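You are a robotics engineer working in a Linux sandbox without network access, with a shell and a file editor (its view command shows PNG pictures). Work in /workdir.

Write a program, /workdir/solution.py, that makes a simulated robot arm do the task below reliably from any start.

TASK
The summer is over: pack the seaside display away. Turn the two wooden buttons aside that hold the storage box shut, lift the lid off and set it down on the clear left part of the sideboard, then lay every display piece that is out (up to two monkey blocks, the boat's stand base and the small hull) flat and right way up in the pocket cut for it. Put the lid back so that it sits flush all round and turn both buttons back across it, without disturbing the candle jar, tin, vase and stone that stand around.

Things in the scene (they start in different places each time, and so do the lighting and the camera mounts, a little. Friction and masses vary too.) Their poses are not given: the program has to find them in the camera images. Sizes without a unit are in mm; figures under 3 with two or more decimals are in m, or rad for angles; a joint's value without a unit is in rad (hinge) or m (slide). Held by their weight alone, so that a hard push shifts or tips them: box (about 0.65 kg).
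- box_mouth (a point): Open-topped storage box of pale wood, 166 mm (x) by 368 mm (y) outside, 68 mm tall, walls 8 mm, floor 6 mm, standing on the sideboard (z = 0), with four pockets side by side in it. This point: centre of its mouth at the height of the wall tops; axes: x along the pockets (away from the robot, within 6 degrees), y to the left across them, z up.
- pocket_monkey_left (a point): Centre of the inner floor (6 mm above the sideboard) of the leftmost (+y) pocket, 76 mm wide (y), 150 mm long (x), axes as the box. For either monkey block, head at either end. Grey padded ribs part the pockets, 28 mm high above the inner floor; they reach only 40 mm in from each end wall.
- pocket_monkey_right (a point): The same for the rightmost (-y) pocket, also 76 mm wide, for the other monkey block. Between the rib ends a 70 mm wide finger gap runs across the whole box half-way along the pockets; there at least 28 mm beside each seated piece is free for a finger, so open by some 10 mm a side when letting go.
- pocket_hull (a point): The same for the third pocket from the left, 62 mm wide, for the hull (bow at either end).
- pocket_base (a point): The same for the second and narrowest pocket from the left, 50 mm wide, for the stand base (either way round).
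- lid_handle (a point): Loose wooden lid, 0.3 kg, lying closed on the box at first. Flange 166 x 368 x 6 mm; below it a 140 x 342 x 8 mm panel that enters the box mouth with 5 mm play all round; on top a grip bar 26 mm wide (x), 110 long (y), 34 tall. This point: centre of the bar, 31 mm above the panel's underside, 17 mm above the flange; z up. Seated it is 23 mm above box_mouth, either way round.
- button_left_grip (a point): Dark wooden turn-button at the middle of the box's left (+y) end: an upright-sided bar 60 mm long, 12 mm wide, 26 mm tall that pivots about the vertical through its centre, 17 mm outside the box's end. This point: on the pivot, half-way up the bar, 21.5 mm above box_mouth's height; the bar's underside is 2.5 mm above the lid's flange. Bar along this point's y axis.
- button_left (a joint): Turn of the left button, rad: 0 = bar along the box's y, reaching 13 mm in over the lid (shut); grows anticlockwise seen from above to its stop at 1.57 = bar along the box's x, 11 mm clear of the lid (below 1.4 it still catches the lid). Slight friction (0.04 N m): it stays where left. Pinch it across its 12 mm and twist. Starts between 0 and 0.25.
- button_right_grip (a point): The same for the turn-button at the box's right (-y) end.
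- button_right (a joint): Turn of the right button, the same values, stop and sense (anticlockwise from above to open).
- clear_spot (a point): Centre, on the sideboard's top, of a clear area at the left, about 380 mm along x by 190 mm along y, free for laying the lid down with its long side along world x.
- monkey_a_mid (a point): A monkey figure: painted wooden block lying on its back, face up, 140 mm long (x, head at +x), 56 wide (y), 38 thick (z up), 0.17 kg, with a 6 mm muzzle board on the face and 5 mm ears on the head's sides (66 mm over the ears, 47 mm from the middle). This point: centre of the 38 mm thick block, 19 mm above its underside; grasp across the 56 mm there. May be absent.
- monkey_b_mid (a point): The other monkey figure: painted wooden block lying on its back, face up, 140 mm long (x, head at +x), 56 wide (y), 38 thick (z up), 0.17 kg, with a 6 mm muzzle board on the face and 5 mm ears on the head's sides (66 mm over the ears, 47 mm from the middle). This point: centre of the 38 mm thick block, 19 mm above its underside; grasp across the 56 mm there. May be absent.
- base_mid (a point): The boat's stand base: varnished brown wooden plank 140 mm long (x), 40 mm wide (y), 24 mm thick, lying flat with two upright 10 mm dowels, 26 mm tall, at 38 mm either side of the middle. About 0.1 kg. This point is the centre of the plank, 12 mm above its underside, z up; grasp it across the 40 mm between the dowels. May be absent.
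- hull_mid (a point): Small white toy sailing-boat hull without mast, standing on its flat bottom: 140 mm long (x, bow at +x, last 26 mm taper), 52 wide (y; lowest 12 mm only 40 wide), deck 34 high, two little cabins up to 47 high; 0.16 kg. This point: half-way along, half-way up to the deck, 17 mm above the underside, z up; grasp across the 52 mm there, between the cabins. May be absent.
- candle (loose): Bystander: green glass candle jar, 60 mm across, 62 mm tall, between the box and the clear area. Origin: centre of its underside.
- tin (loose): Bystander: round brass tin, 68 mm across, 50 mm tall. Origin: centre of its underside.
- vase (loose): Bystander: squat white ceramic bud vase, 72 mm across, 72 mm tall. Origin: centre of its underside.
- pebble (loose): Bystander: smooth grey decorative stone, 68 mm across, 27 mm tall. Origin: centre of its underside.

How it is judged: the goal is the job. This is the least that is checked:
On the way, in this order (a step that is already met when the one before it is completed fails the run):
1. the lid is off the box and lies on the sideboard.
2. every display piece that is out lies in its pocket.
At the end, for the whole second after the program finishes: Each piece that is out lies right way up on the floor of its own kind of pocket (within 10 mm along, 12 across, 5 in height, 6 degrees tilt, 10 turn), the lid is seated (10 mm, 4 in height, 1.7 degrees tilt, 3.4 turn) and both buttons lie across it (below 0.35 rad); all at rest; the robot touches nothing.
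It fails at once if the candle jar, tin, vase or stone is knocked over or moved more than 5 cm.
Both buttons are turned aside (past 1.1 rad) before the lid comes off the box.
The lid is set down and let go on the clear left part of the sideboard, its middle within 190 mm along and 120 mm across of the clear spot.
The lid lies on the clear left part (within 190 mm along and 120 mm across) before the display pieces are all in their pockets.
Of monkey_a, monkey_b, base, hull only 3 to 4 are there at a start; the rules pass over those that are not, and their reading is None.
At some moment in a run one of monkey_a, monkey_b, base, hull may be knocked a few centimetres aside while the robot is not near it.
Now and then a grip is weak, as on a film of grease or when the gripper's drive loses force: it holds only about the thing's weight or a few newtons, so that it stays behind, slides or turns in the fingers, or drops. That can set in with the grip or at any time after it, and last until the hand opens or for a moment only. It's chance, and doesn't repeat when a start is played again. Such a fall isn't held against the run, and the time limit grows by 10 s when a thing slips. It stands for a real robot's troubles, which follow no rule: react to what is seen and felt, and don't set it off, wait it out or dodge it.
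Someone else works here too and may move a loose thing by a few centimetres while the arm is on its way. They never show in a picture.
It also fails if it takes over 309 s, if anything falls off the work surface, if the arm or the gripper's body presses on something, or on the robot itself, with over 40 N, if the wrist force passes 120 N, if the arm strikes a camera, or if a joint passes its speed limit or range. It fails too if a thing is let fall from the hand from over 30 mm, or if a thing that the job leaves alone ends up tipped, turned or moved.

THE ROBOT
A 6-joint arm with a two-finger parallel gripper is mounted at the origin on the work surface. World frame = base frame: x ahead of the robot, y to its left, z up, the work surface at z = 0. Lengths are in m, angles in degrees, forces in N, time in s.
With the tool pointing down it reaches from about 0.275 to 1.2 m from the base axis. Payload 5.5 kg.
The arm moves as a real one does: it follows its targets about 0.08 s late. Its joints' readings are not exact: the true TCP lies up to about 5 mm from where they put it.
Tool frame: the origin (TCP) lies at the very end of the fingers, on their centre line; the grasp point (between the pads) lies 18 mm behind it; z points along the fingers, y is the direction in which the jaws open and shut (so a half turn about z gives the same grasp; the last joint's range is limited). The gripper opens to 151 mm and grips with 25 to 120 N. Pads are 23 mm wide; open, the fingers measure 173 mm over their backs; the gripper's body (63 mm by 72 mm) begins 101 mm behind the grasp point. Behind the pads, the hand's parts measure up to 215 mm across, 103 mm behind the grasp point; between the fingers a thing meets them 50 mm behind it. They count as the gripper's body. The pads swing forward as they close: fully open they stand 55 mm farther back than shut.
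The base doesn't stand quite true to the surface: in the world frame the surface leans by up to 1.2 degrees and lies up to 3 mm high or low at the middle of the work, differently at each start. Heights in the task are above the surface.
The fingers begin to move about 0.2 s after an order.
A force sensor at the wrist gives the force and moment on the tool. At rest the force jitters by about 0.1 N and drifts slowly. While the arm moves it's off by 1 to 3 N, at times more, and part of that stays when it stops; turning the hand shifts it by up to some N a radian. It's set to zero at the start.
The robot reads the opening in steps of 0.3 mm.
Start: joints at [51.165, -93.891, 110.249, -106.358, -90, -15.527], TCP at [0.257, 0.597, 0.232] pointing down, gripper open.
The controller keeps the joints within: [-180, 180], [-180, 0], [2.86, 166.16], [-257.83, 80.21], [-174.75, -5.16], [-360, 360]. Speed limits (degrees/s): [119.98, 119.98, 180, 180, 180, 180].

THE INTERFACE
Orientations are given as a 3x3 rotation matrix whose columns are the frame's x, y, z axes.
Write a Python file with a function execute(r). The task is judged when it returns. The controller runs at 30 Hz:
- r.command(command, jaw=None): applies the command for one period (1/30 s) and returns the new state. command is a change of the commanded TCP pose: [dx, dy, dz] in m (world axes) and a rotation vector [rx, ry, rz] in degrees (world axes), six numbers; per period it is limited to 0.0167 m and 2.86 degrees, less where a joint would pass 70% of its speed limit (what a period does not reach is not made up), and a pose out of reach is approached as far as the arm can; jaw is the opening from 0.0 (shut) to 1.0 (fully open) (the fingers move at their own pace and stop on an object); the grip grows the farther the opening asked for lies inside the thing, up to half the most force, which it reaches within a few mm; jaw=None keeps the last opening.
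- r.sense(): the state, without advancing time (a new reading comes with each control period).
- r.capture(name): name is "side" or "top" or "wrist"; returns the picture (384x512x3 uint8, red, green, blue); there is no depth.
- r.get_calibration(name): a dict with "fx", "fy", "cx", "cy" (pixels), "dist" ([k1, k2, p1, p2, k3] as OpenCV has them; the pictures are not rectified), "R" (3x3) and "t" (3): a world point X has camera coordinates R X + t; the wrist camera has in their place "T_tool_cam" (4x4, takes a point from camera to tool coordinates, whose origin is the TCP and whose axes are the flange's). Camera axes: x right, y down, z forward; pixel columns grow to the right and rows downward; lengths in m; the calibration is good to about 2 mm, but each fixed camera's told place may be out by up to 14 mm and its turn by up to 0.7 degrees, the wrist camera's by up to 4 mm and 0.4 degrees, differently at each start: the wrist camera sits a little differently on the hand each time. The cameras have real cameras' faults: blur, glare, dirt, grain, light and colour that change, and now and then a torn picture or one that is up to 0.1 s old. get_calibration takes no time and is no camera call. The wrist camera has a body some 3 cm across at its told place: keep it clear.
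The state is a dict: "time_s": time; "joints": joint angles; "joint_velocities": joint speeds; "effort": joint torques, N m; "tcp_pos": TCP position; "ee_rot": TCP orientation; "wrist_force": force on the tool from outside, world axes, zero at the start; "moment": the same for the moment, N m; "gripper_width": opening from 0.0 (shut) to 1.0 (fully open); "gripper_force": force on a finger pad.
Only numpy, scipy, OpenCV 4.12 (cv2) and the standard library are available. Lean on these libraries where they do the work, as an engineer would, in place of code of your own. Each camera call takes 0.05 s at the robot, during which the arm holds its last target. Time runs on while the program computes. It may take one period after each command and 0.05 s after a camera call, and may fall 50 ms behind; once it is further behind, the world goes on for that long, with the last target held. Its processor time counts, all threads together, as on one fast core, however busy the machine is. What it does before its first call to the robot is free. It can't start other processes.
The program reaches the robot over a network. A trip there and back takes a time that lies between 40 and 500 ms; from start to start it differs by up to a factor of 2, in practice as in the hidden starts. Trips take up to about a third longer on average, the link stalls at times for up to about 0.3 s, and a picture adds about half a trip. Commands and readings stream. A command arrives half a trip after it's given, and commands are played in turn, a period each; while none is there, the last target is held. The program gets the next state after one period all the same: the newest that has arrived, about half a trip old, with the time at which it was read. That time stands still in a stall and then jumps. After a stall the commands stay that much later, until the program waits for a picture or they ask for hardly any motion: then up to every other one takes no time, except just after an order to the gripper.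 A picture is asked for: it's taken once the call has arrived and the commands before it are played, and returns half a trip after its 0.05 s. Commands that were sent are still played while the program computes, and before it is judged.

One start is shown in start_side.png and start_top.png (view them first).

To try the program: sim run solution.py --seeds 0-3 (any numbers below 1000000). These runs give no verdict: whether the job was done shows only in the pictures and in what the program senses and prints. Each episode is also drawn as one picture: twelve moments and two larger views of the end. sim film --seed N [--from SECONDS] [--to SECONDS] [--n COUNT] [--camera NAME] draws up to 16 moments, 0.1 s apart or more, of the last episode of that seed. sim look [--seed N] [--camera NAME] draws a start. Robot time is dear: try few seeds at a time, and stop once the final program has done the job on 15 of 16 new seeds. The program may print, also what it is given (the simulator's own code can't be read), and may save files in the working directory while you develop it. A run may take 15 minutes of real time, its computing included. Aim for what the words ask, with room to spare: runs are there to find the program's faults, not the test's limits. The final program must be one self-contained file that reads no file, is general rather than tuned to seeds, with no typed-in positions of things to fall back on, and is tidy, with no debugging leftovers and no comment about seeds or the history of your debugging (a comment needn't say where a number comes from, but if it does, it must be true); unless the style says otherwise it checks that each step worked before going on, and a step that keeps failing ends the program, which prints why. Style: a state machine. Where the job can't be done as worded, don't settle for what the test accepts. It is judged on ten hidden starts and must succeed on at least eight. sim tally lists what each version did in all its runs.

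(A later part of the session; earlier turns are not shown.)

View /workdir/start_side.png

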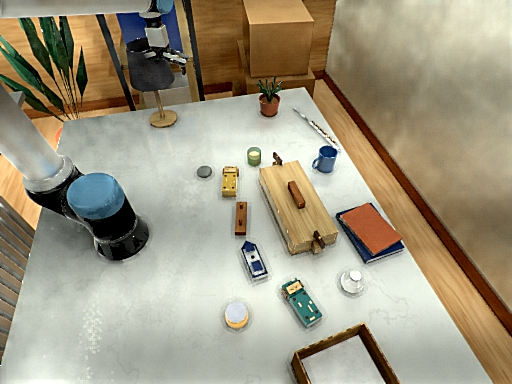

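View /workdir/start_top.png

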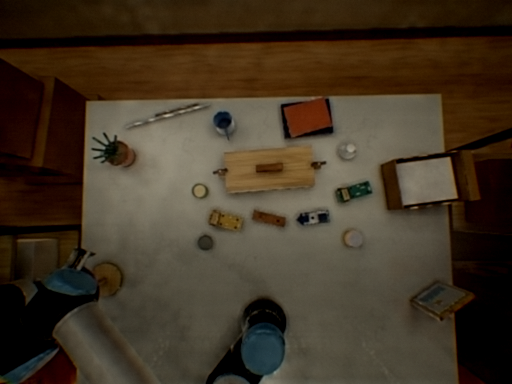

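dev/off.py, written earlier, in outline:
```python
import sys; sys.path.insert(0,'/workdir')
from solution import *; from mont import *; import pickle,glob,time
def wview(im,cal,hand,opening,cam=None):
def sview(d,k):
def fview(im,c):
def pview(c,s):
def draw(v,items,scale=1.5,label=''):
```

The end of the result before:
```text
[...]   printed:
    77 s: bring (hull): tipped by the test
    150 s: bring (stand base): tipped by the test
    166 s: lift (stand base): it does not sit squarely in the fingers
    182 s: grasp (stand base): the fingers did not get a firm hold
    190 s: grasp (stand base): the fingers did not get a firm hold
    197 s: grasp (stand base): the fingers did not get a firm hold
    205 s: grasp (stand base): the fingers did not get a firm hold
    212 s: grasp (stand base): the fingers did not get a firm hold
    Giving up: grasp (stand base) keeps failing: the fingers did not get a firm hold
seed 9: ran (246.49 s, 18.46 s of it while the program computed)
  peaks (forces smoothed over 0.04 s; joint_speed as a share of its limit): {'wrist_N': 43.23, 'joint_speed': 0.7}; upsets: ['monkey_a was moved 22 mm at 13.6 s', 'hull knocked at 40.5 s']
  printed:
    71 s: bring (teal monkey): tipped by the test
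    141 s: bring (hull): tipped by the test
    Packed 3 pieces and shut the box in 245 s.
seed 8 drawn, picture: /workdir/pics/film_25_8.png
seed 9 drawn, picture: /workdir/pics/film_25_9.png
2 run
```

```bash
cd /workdir; awk '$1>62 && $1<192' data/s8s.txt | grep -v 'fit box\|neighb' | cut -c1-130; echo; awk '$1>62 && $1<190' data/s9s.txt | grep -v ' fit [bth]\|neighb\|  grip' | cut -c1-130; grep -h -A9 DROP data/s1[01]l.txt
```

```text
  67.4 [21]     feel True [-0.   0.   0.6] [ 1.6  0.1 -1.1]
  75.3 [21]     feel False [ 3.2 -1.5 14. ] [ 1.1  0.5 -1.4]
  75.3 [21] TIP hull
  76.5 [21] find_lost hull
  82.7 [23]     askew hull 6 None None None
  82.7 [23]     askew side 9 0.72 seen 0.93 [ 445.1 -158.9    3.2] [74.4 -0.4 -8.8]
  82.7 [23] grasp hull on its side
  89.0 [24]     fit side 3 0.59 seen 0.67 [ 445.6 -158.9    2.9] yaw 74.7 tilt 8.1
  89.0 [24]     grasp shift 0 gap 13
  91.7 [24]     feel True [-0.2  0.1  0.7] [ 1.2  1.  -0.8]
  92.3 [24] lift hull on its side
  92.7 [24] tip_upright hull on its side
  98.1 [24]     feel False [-0.1 -0.1 12. ] [ 4.1  2.5 22.2]
  99.2 [24] find_lost hull on its side
 103.2 [26]     askew hull 4 0.83 seen 1.87 [ 372.1 -153.6    1.8] [90.1 -0.8  1.6]
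 103.2 [26]     is_at hull False [-279.4 -106.2   -4. ] tilt 1.8 yaw 86.9
 103.2 [26] grasp hull
 106.5 [27]     fit hull 3 0.79 seen 0.91 [ 373.4 -154.6    0.2] yaw 90.2 tilt 0.0
 106.5 [27]     grasp shift 0 gap 13
 110.0 [27]     feel True [-0.   0.   0.7] [ 0.8  1.4 -0.5]
 110.6 [27] lift hull
 111.4 [28]     fit hull 3 0.75 seen 0.67 [ 373.5 -154.3   21.4] yaw 90.0 tilt 0.1
 111.4 [28]     fit hull 4 0.71 seen 0.67 [ 374.1 -151.7   17.8] yaw 90.4 tilt 1.4
 111.4 [28]     grip [-0.1  0.3 -1.2] tilt 0.0 w 50.3 f 63
 111.4 [28] bring hull
 114.1 [28] set_down hull
 114.4 [29]     fit hull 3 0.75 seen 0.67 [645.  -31.8 112.1] yaw -176.7 tilt 0.1
 114.4 [29]     fit hull 4 0.74 seen 0.67 [644.9 -31.6 111.3] yaw -176.8 tilt 0.1
 114.4 [29]     grip [-0.   0.2 -1.5] tilt 0.1 w 50.3 f 63
 115.8 [30]     fit hull 3 0.74 seen 0.67 [644.7 -30.2  82.1] yaw -176.7 tilt 0.0
 115.8 [30]     fit hull 4 0.69 seen 0.67 [646.4 -30.4  84.3] yaw -176.6 tilt 0.5
 115.8 [30]     grip [ 0.   0.2 -1.8] tilt 0.1 w 50.3 f 63
 119.9 [30]     feel True [-0.2  0.1  1. ] [-0.5  0.6 -1.9]
 120.6 [30]     feel False [ 0.2 -0.   6.9] [-5.8  1.6 16.8]
 121.7 [30] check_placed hull
 122.5 [31]     fit hull 3 0.69 seen 0.92 [644.8 -30.5   7.2] yaw -176.6 tilt 0.0
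 122.5 [31]     is_at hull True [-0.  -0.1  0.1] tilt 0.0 yaw 0.1
 122.5 [31] next_piece hull
 122.5 [31] grasp stand base
 125.7 [32]     fit stand base 3 0.81 seen 0.60 [434.4 -27.2  -0.1] yaw 72.0 tilt 0.0
 125.7 [32]     grasp shift 0 gap 13
 129.2 [32]     feel True [-0.1  0.   0.4] [ 1.1  1.4 -0.3]
 129.8 [32] lift stand base
 130.5 [33]     fit stand base 3 0.65 seen 0.45 [434.9 -26.5  19.1] yaw 72.1 tilt 0.0
 130.5 [33]     fit stand base 4 0.64 seen 0.45 [435.2 -26.3  17.9] yaw 72.1 tilt 0.7
 130.5 [33]     grip [-0.8  0.3  0.7] tilt 0.0 w 37.6 f 61
 131.5 [33]     feel True [-0.1  0.1  0.8] [ 1.1  1.1 -1.5]
 139.4 [33]     feel True [-0.1  0.   0.3] [ 0.3  0.4 -0.5]
 149.1 [33]     feel False [ 8.7  1.  37.3] [-0.2  0.9 -1.6]
 149.1 [33] TIP stand base
 150.4 [33] find_lost stand base
 155.8 [35]     askew stand base 9 0.69 seen 1.44 [414.4 -24.1   8.8] [66.  -0.2  6.8]
 155.8 [35]     is_at stand base False [-229.7  -54.     1.6] tilt 6.8 yaw 62.7
 155.8 [35] grasp stand base
 161.1 [36]     fit stand base 3 0.57 seen 0.59 [414.2 -23.9   8.2] yaw 66.1 tilt 7.1
 161.1 [36]     grasp shift 0 gap 13
 165.1 [36]     feel True [ 0.  -0.   0.5] [ 1.2  0.9 -0.7]
 165.6 [36] lift stand base
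 166.4 [37]     fit stand base 3 None None None
 166.4 [37]     fit stand base 4 0.55 seen 0.47 [413.8 -22.8  15. ] yaw 66.4 tilt 7.4
 166.4 [37]     fit stand base 30 0.56 seen 0.46 [415.2 -19.5  12.8] yaw 66.4 tilt 8.3
 166.4 [37]     grip [-6.1  1.1 15. ] tilt 5.4 w 38.1 f 61
 166.4 [37] !!! it does not sit squarely in the fingers
 166.4 [37] put_back stand base
 172.6 [37]     feel False [ 0.6 -0.2 15.9] [ 1.7  4.5 14. ]
 173.7 [37] grasp stand base
 175.5 [38]     fit stand base 3 0.48 seen 0.73 [441.  -39.2  -0. ] yaw 72.9 tilt 0.0
 175.5 [38]     grasp shift 0 gap 13
 180.2 [38]     feel True [-0.   0.   0.9] [ 1.   1.1 -0.9]
 182.2 [38] !!! the fingers did not get a firm hold
 182.2 [38] grasp stand base
 183.9 [39]     fit stand base 3 0.47 seen 0.73 [449.  -41.   -0.1] yaw 72.3 tilt 0.0
 183.9 [39]     grasp shift 0 gap 13
 187.7 [39]     feel True [-0.1  0.   0.4] [ 0.7  1.  -1. ]
 189.6 [39] !!! the fingers did not get a firm hold
 189.6 [39] grasp stand base
 191.4 [40]     fit stand base 3 0.45 seen 0.73 [456.6 -43.4  -0.1] yaw 72.3 tilt 0.0
 191.4 [40]     grasp shift 0 gap 13

  65.6 [20]     feel True [-0.1  0.1  0.3] [-0.9  0.4 -0.7]
  69.7 [20]     feel False [ 0.9 -0.5  3.6] [-4.2  6.1 37.4]
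  69.7 [20] TIP teal monkey
  71.0 [20] find_lost teal monkey
  75.7 [22]     askew teal monkey 9 None None None
  75.7 [22]     askew side 8 0.69 seen 0.64 [ 521.7 -395.     1.7] [102.6  -2.1  -4. ]
  75.7 [22] grasp teal monkey on its side
  82.0 [23]     fit side 3 0.63 seen 0.47 [ 522.1 -395.3    1.2] yaw 102.4 tilt 4.4
  82.0 [23]     grasp shift 0 gap 13
  84.5 [23]     feel True [-0.1  0.   0.7] [-1.4  0.  -1. ]
  85.0 [23] lift teal monkey on its side
  85.5 [23] tip_upright teal monkey on its side
  90.8 [23]     feel False [-0.  -0.1 14.6] [ 0.3  3.1 19.2]
  91.9 [23] find_lost teal monkey on its side
  95.8 [25]     askew teal monkey 9 0.88 seen 1.64 [ 550.8 -388.9   -0.4] [89.5  0.3  1.6]
  95.8 [25]     is_at teal monkey False [-122.9 -459.3   -6.4] tilt 1.6 yaw 86.2
  95.8 [25] grasp teal monkey
  99.2 [26]     grasp shift 0 gap 13
 102.7 [26]     feel True [-0.1  0.1  0.4] [-1.6  0.3 -0.6]
 103.3 [26] lift teal monkey
 104.0 [27] bring teal monkey
 107.5 [27] set_down teal monkey
 111.8 [29]     feel True [-0.2  0.   0.6] [-1.  -0.2 -3.1]
 112.6 [29]     feel False [ 0.2 -0.   6.1] [-4.9 -0.2 15. ]
 113.7 [29] check_placed teal monkey
 114.6 [30]     is_at teal monkey True [-0.1  0.  -0. ] tilt 0.0 yaw 0.0
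 114.6 [30] next_piece teal monkey
 114.6 [30] grasp hull
 117.1 [31]     grasp shift 0 gap 13
 120.6 [31]     feel True [-0.1  0.   0.6] [-1.4 -0.1 -1.5]
 121.2 [31] lift hull
 122.9 [32]     feel True [-0.2  0.1  0.9] [-1.6 -0.  -2.6]
 130.8 [32]     feel True [-0.1  0.   0.6] [-1.3 -0.4 -1.1]
 139.9 [32]     feel False [-1.6 -1.3  9.5] [-0.9 -0.2 -2. ]
 139.9 [32] TIP hull
 141.2 [32] find_lost hull
 147.5 [34]     askew hull 1 0.48 seen 1.72 [381.8  -6.4  15.2] [-70.6  -2.   70. ]
 147.5 [34]     askew side 9 0.68 seen 0.86 [374.7   6.7   4.9] [109.2   0.2 -10.3]
 147.5 [34] grasp hull on its side
 152.9 [35]     fit side 3 0.59 seen 0.67 [373.8   7.8   4.6] yaw 109.3 tilt 9.0
 152.9 [35]     grasp shift 0 gap 13
 155.7 [35]     feel True [-0.1  0.   0.5] [-1.4 -0.  -1. ]
 156.3 [35] lift hull on its side
 156.8 [35] tip_upright hull on its side
 163.2 [35]     feel False [-0.1 -0.1 12.1] [ 0.3  1.8 14.8]
 164.3 [35] find_lost hull on its side
 168.2 [37]     askew hull 8 0.84 seen 1.87 [ 556.6 -387.5    1.3] [89.9 -1.1  0.5]
 168.2 [37]     is_at hull False [-116.8 -307.7   -5.9] tilt 1.2 yaw 86.7
 168.2 [37] grasp hull
 172.1 [38]     grasp shift 0 gap 13
 176.6 [38]     feel True [-0.   0.   0.8] [-1.1  0.  -0.5]
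 177.2 [38] lift hull
 178.1 [39] bring hull
 181.0 [39] set_down hull
 185.3 [41]     feel True [-0.2  0.1  0.3] [-0.8 -0.2 -2.5]
 186.0 [41]     feel False [ 0.3 -0.1  7.2] [-4.9  0.6 15.8]
 187.1 [41] check_placed hull
 188.0 [42]     is_at hull True [-0.4 -0.   0.1] tilt 0.0 yaw -0.0
 188.0 [42] next_piece hull
 188.0 [42] grasp stand base
  35.6 [13] DROP lid [632.7  13.  111.7] 458
  36.3 [13] !!! it fell out of the hand
  36.3 [13] find_lost lid
  39.9 [15]     askew lid 9 0.72 seen 1.27 [519.5 116.9  49.7] [151.3  14.1  -6.3]
  39.9 [15] grasp lid
  44.3 [16]     fit lid 3 0.68 seen 0.41 [519.2 118.2  48.7] yaw 151.2 tilt 16.0
  44.3 [16]     neighbours [array([437.2,  28.3])]
  44.3 [16]     grasp shift 0 gap 13
  47.2 [16]     feel True [-0.3  0.   0.9] [ 0.6  0.2 -0.4]
  47.8 [16] lift lid
--
 137.8 [42] DROP lid [599.7 106.2 111.7] 166
 138.5 [42] !!! it fell out of the hand
 138.5 [42] find_lost lid
 142.2 [44]     askew lid 9 0.75 seen 1.27 [646.9  13.5  81.4] [102.5  -6.9  -9.5]
 142.2 [44]     is_at lid False [57.  12.8 20.8] tilt 11.7 yaw 16.4
 142.2 [44] grasp lid
 147.6 [45]     fit lid 3 0.71 seen 0.49 [647.7  13.2  80.6] yaw 102.4 tilt 12.7
 147.6 [45]     neighbours []
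 147.6 [45]     grasp shift 0 gap 13
 150.5 [45]     feel True [-0.2 -0.1  0.5] [ 0.7 -0.5 -0.1]
--
  35.8 [13] DROP lid [581.8 203.1 111.7] 251
  36.5 [13] !!! it fell out of the hand
  36.5 [13] find_lost lid
  40.6 [15]     askew lid 9 0.77 seen 1.33 [561.8 402.1  -0.6] [157.9   0.2   0.6]
  40.6 [15] grasp lid
  43.4 [16]     fit lid 3 0.71 seen 0.49 [563.  401.6   0.1] yaw 158.0 tilt 0.0
  43.4 [16]     neighbours []
  43.4 [16]     grasp shift 0 gap 13
  47.4 [16]     feel True [-0.  -0.   0.5] [-0.8 -0.1 -0. ]
  48.0 [16] lift lid
--
 150.1 [45] DROP lid [535.9 399.4 111.7] 443
 150.8 [45] !!! it fell out of the hand
 150.8 [45] find_lost lid
 154.7 [47]     askew lid 9 0.77 seen 1.27 [540.9 360.4  -1.4] [172.1  -0.1  -0.2]
 154.7 [47]     is_at lid False [375.9 132.7 -61.3] tilt 0.2 yaw 87.4
 154.7 [47] grasp lid
 158.4 [48]     fit lid 3 0.73 seen 0.42 [542.2 360.   -0.3] yaw 172.0 tilt 0.2
 158.4 [48]     neighbours []
 158.4 [48]     grasp shift 0 gap 13
 162.2 [48]     feel True [-0.1 -0.   0.5] [-0.3  0.3  0.2]
```

```bash
cd /workdir/dev; python3 - <<'E'
from off import *
ims=[]
for sd,ks in (('8s',(34,35,36,37,38,39)),('11l',(11,14,15)),('10l',(14,15,44))):
    d=load(sd)
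    for k in ks: ims.append(draw(sview(d,k),[(SH[n],f[0]) for n,f in d['shots'][k]['fits'][-1:] if f],1.25,'%s %d'%(sd,k))[:400])
mont(ims,'../pics/a.png')
for sd in ('8s','9s'):
    d=load(sd); print(sorted({int(st['time_s']) for st,j in d['log'] if norm(st['wrist_force'])>28}))
E
```

View /workdir/pics/a.png

```text
[32, 67, 98, 139, 140]
[69, 131]
```

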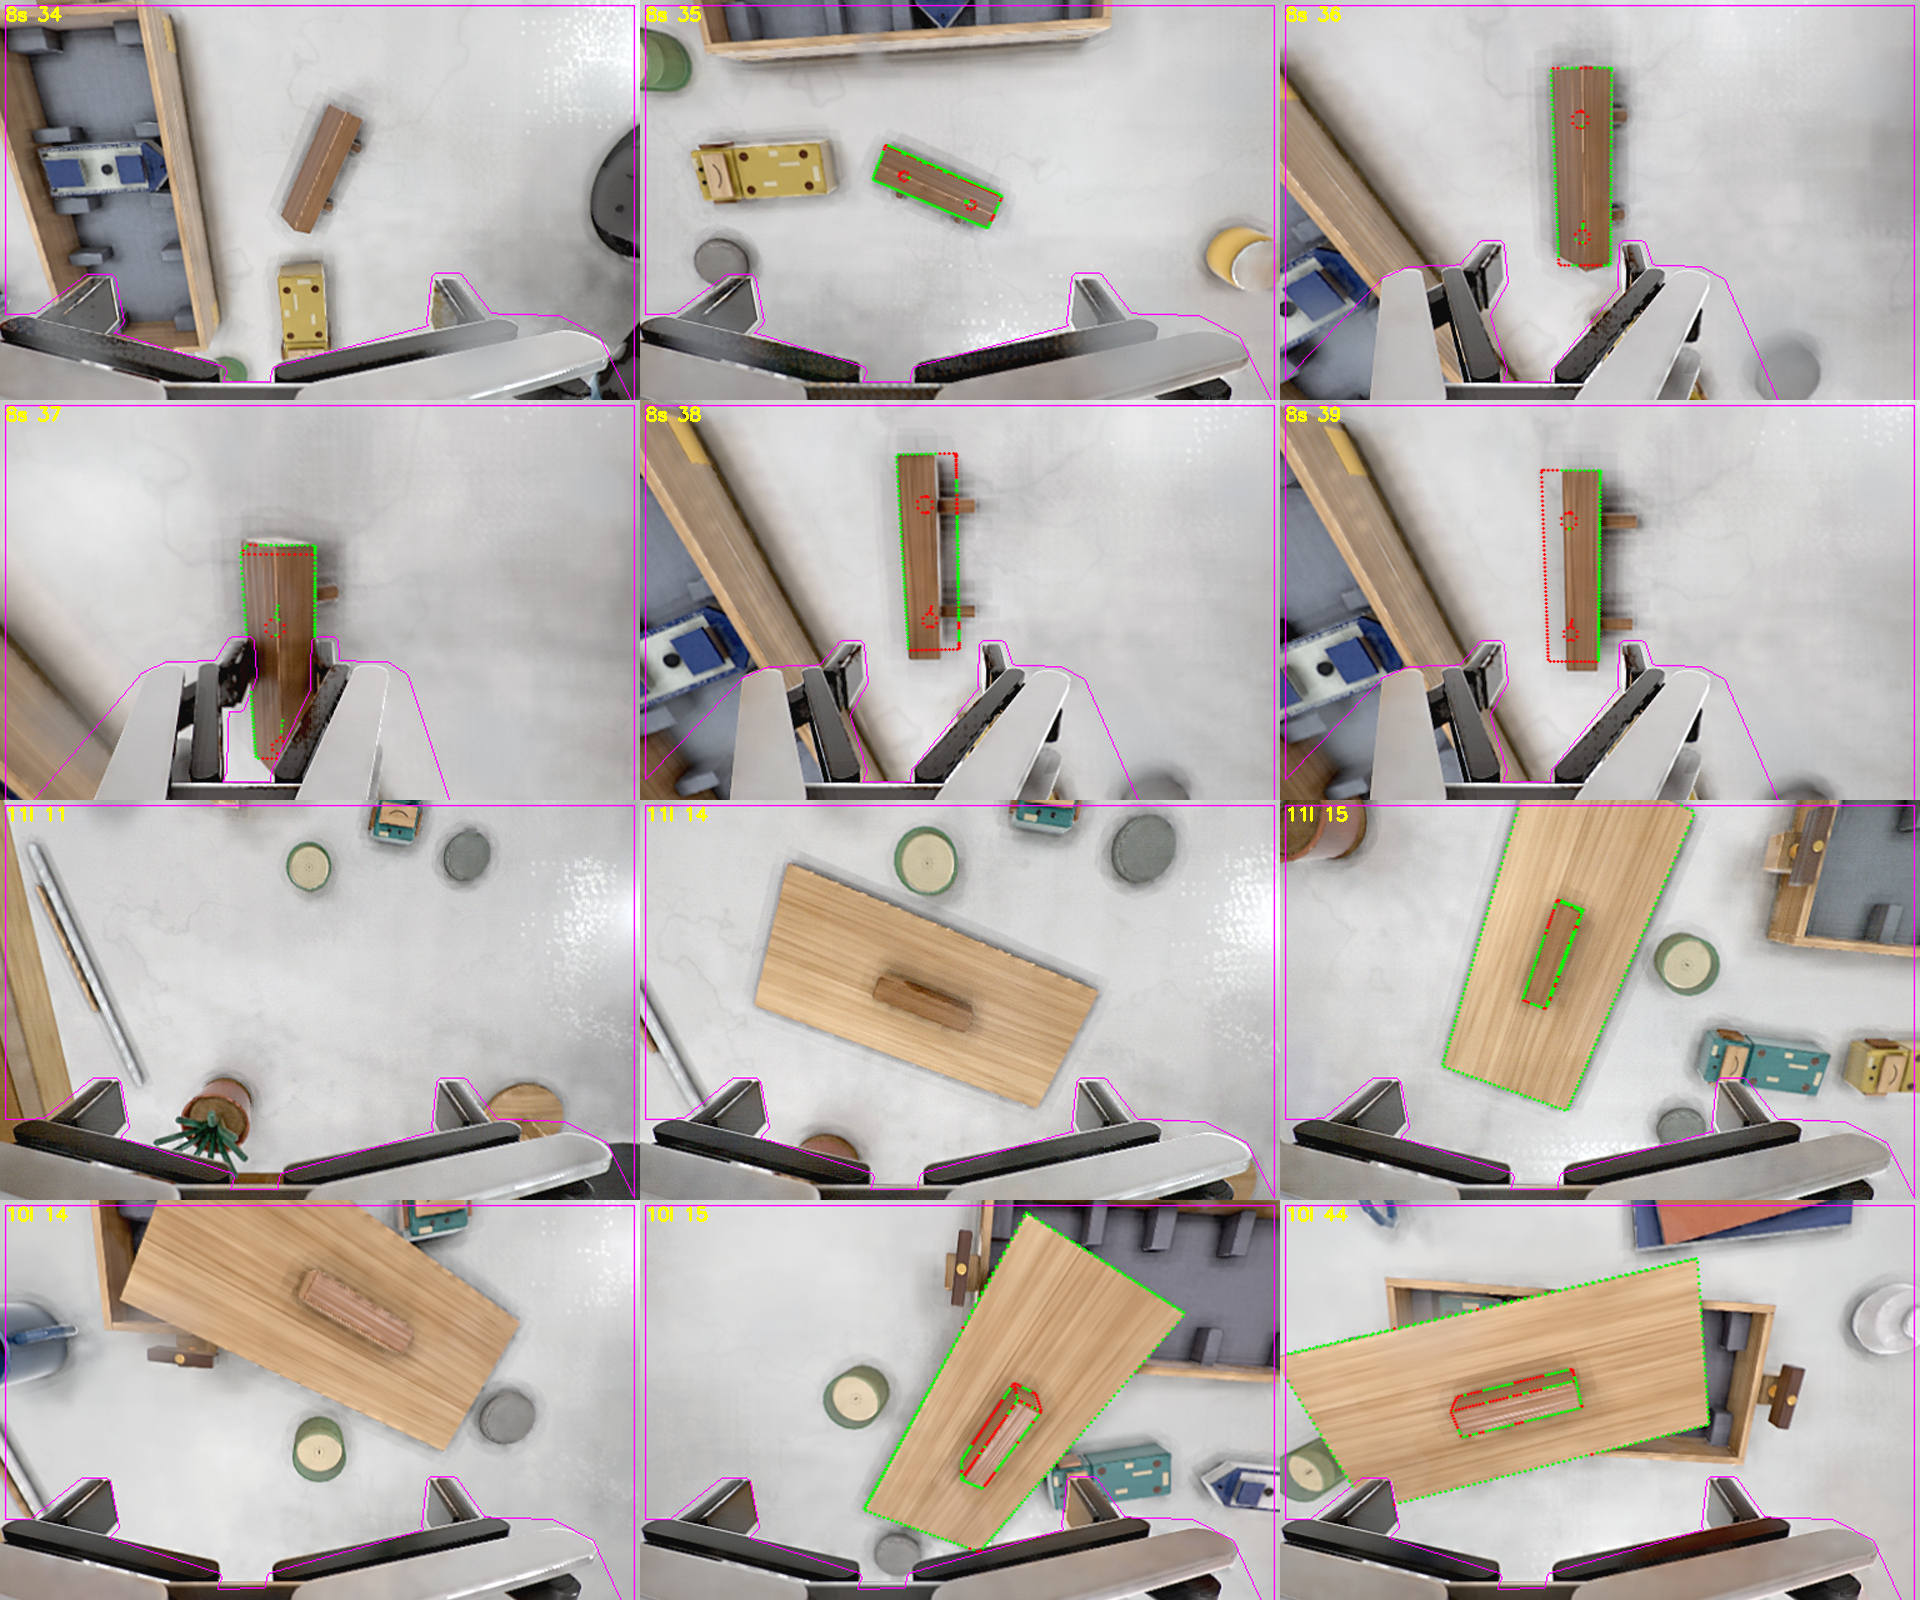

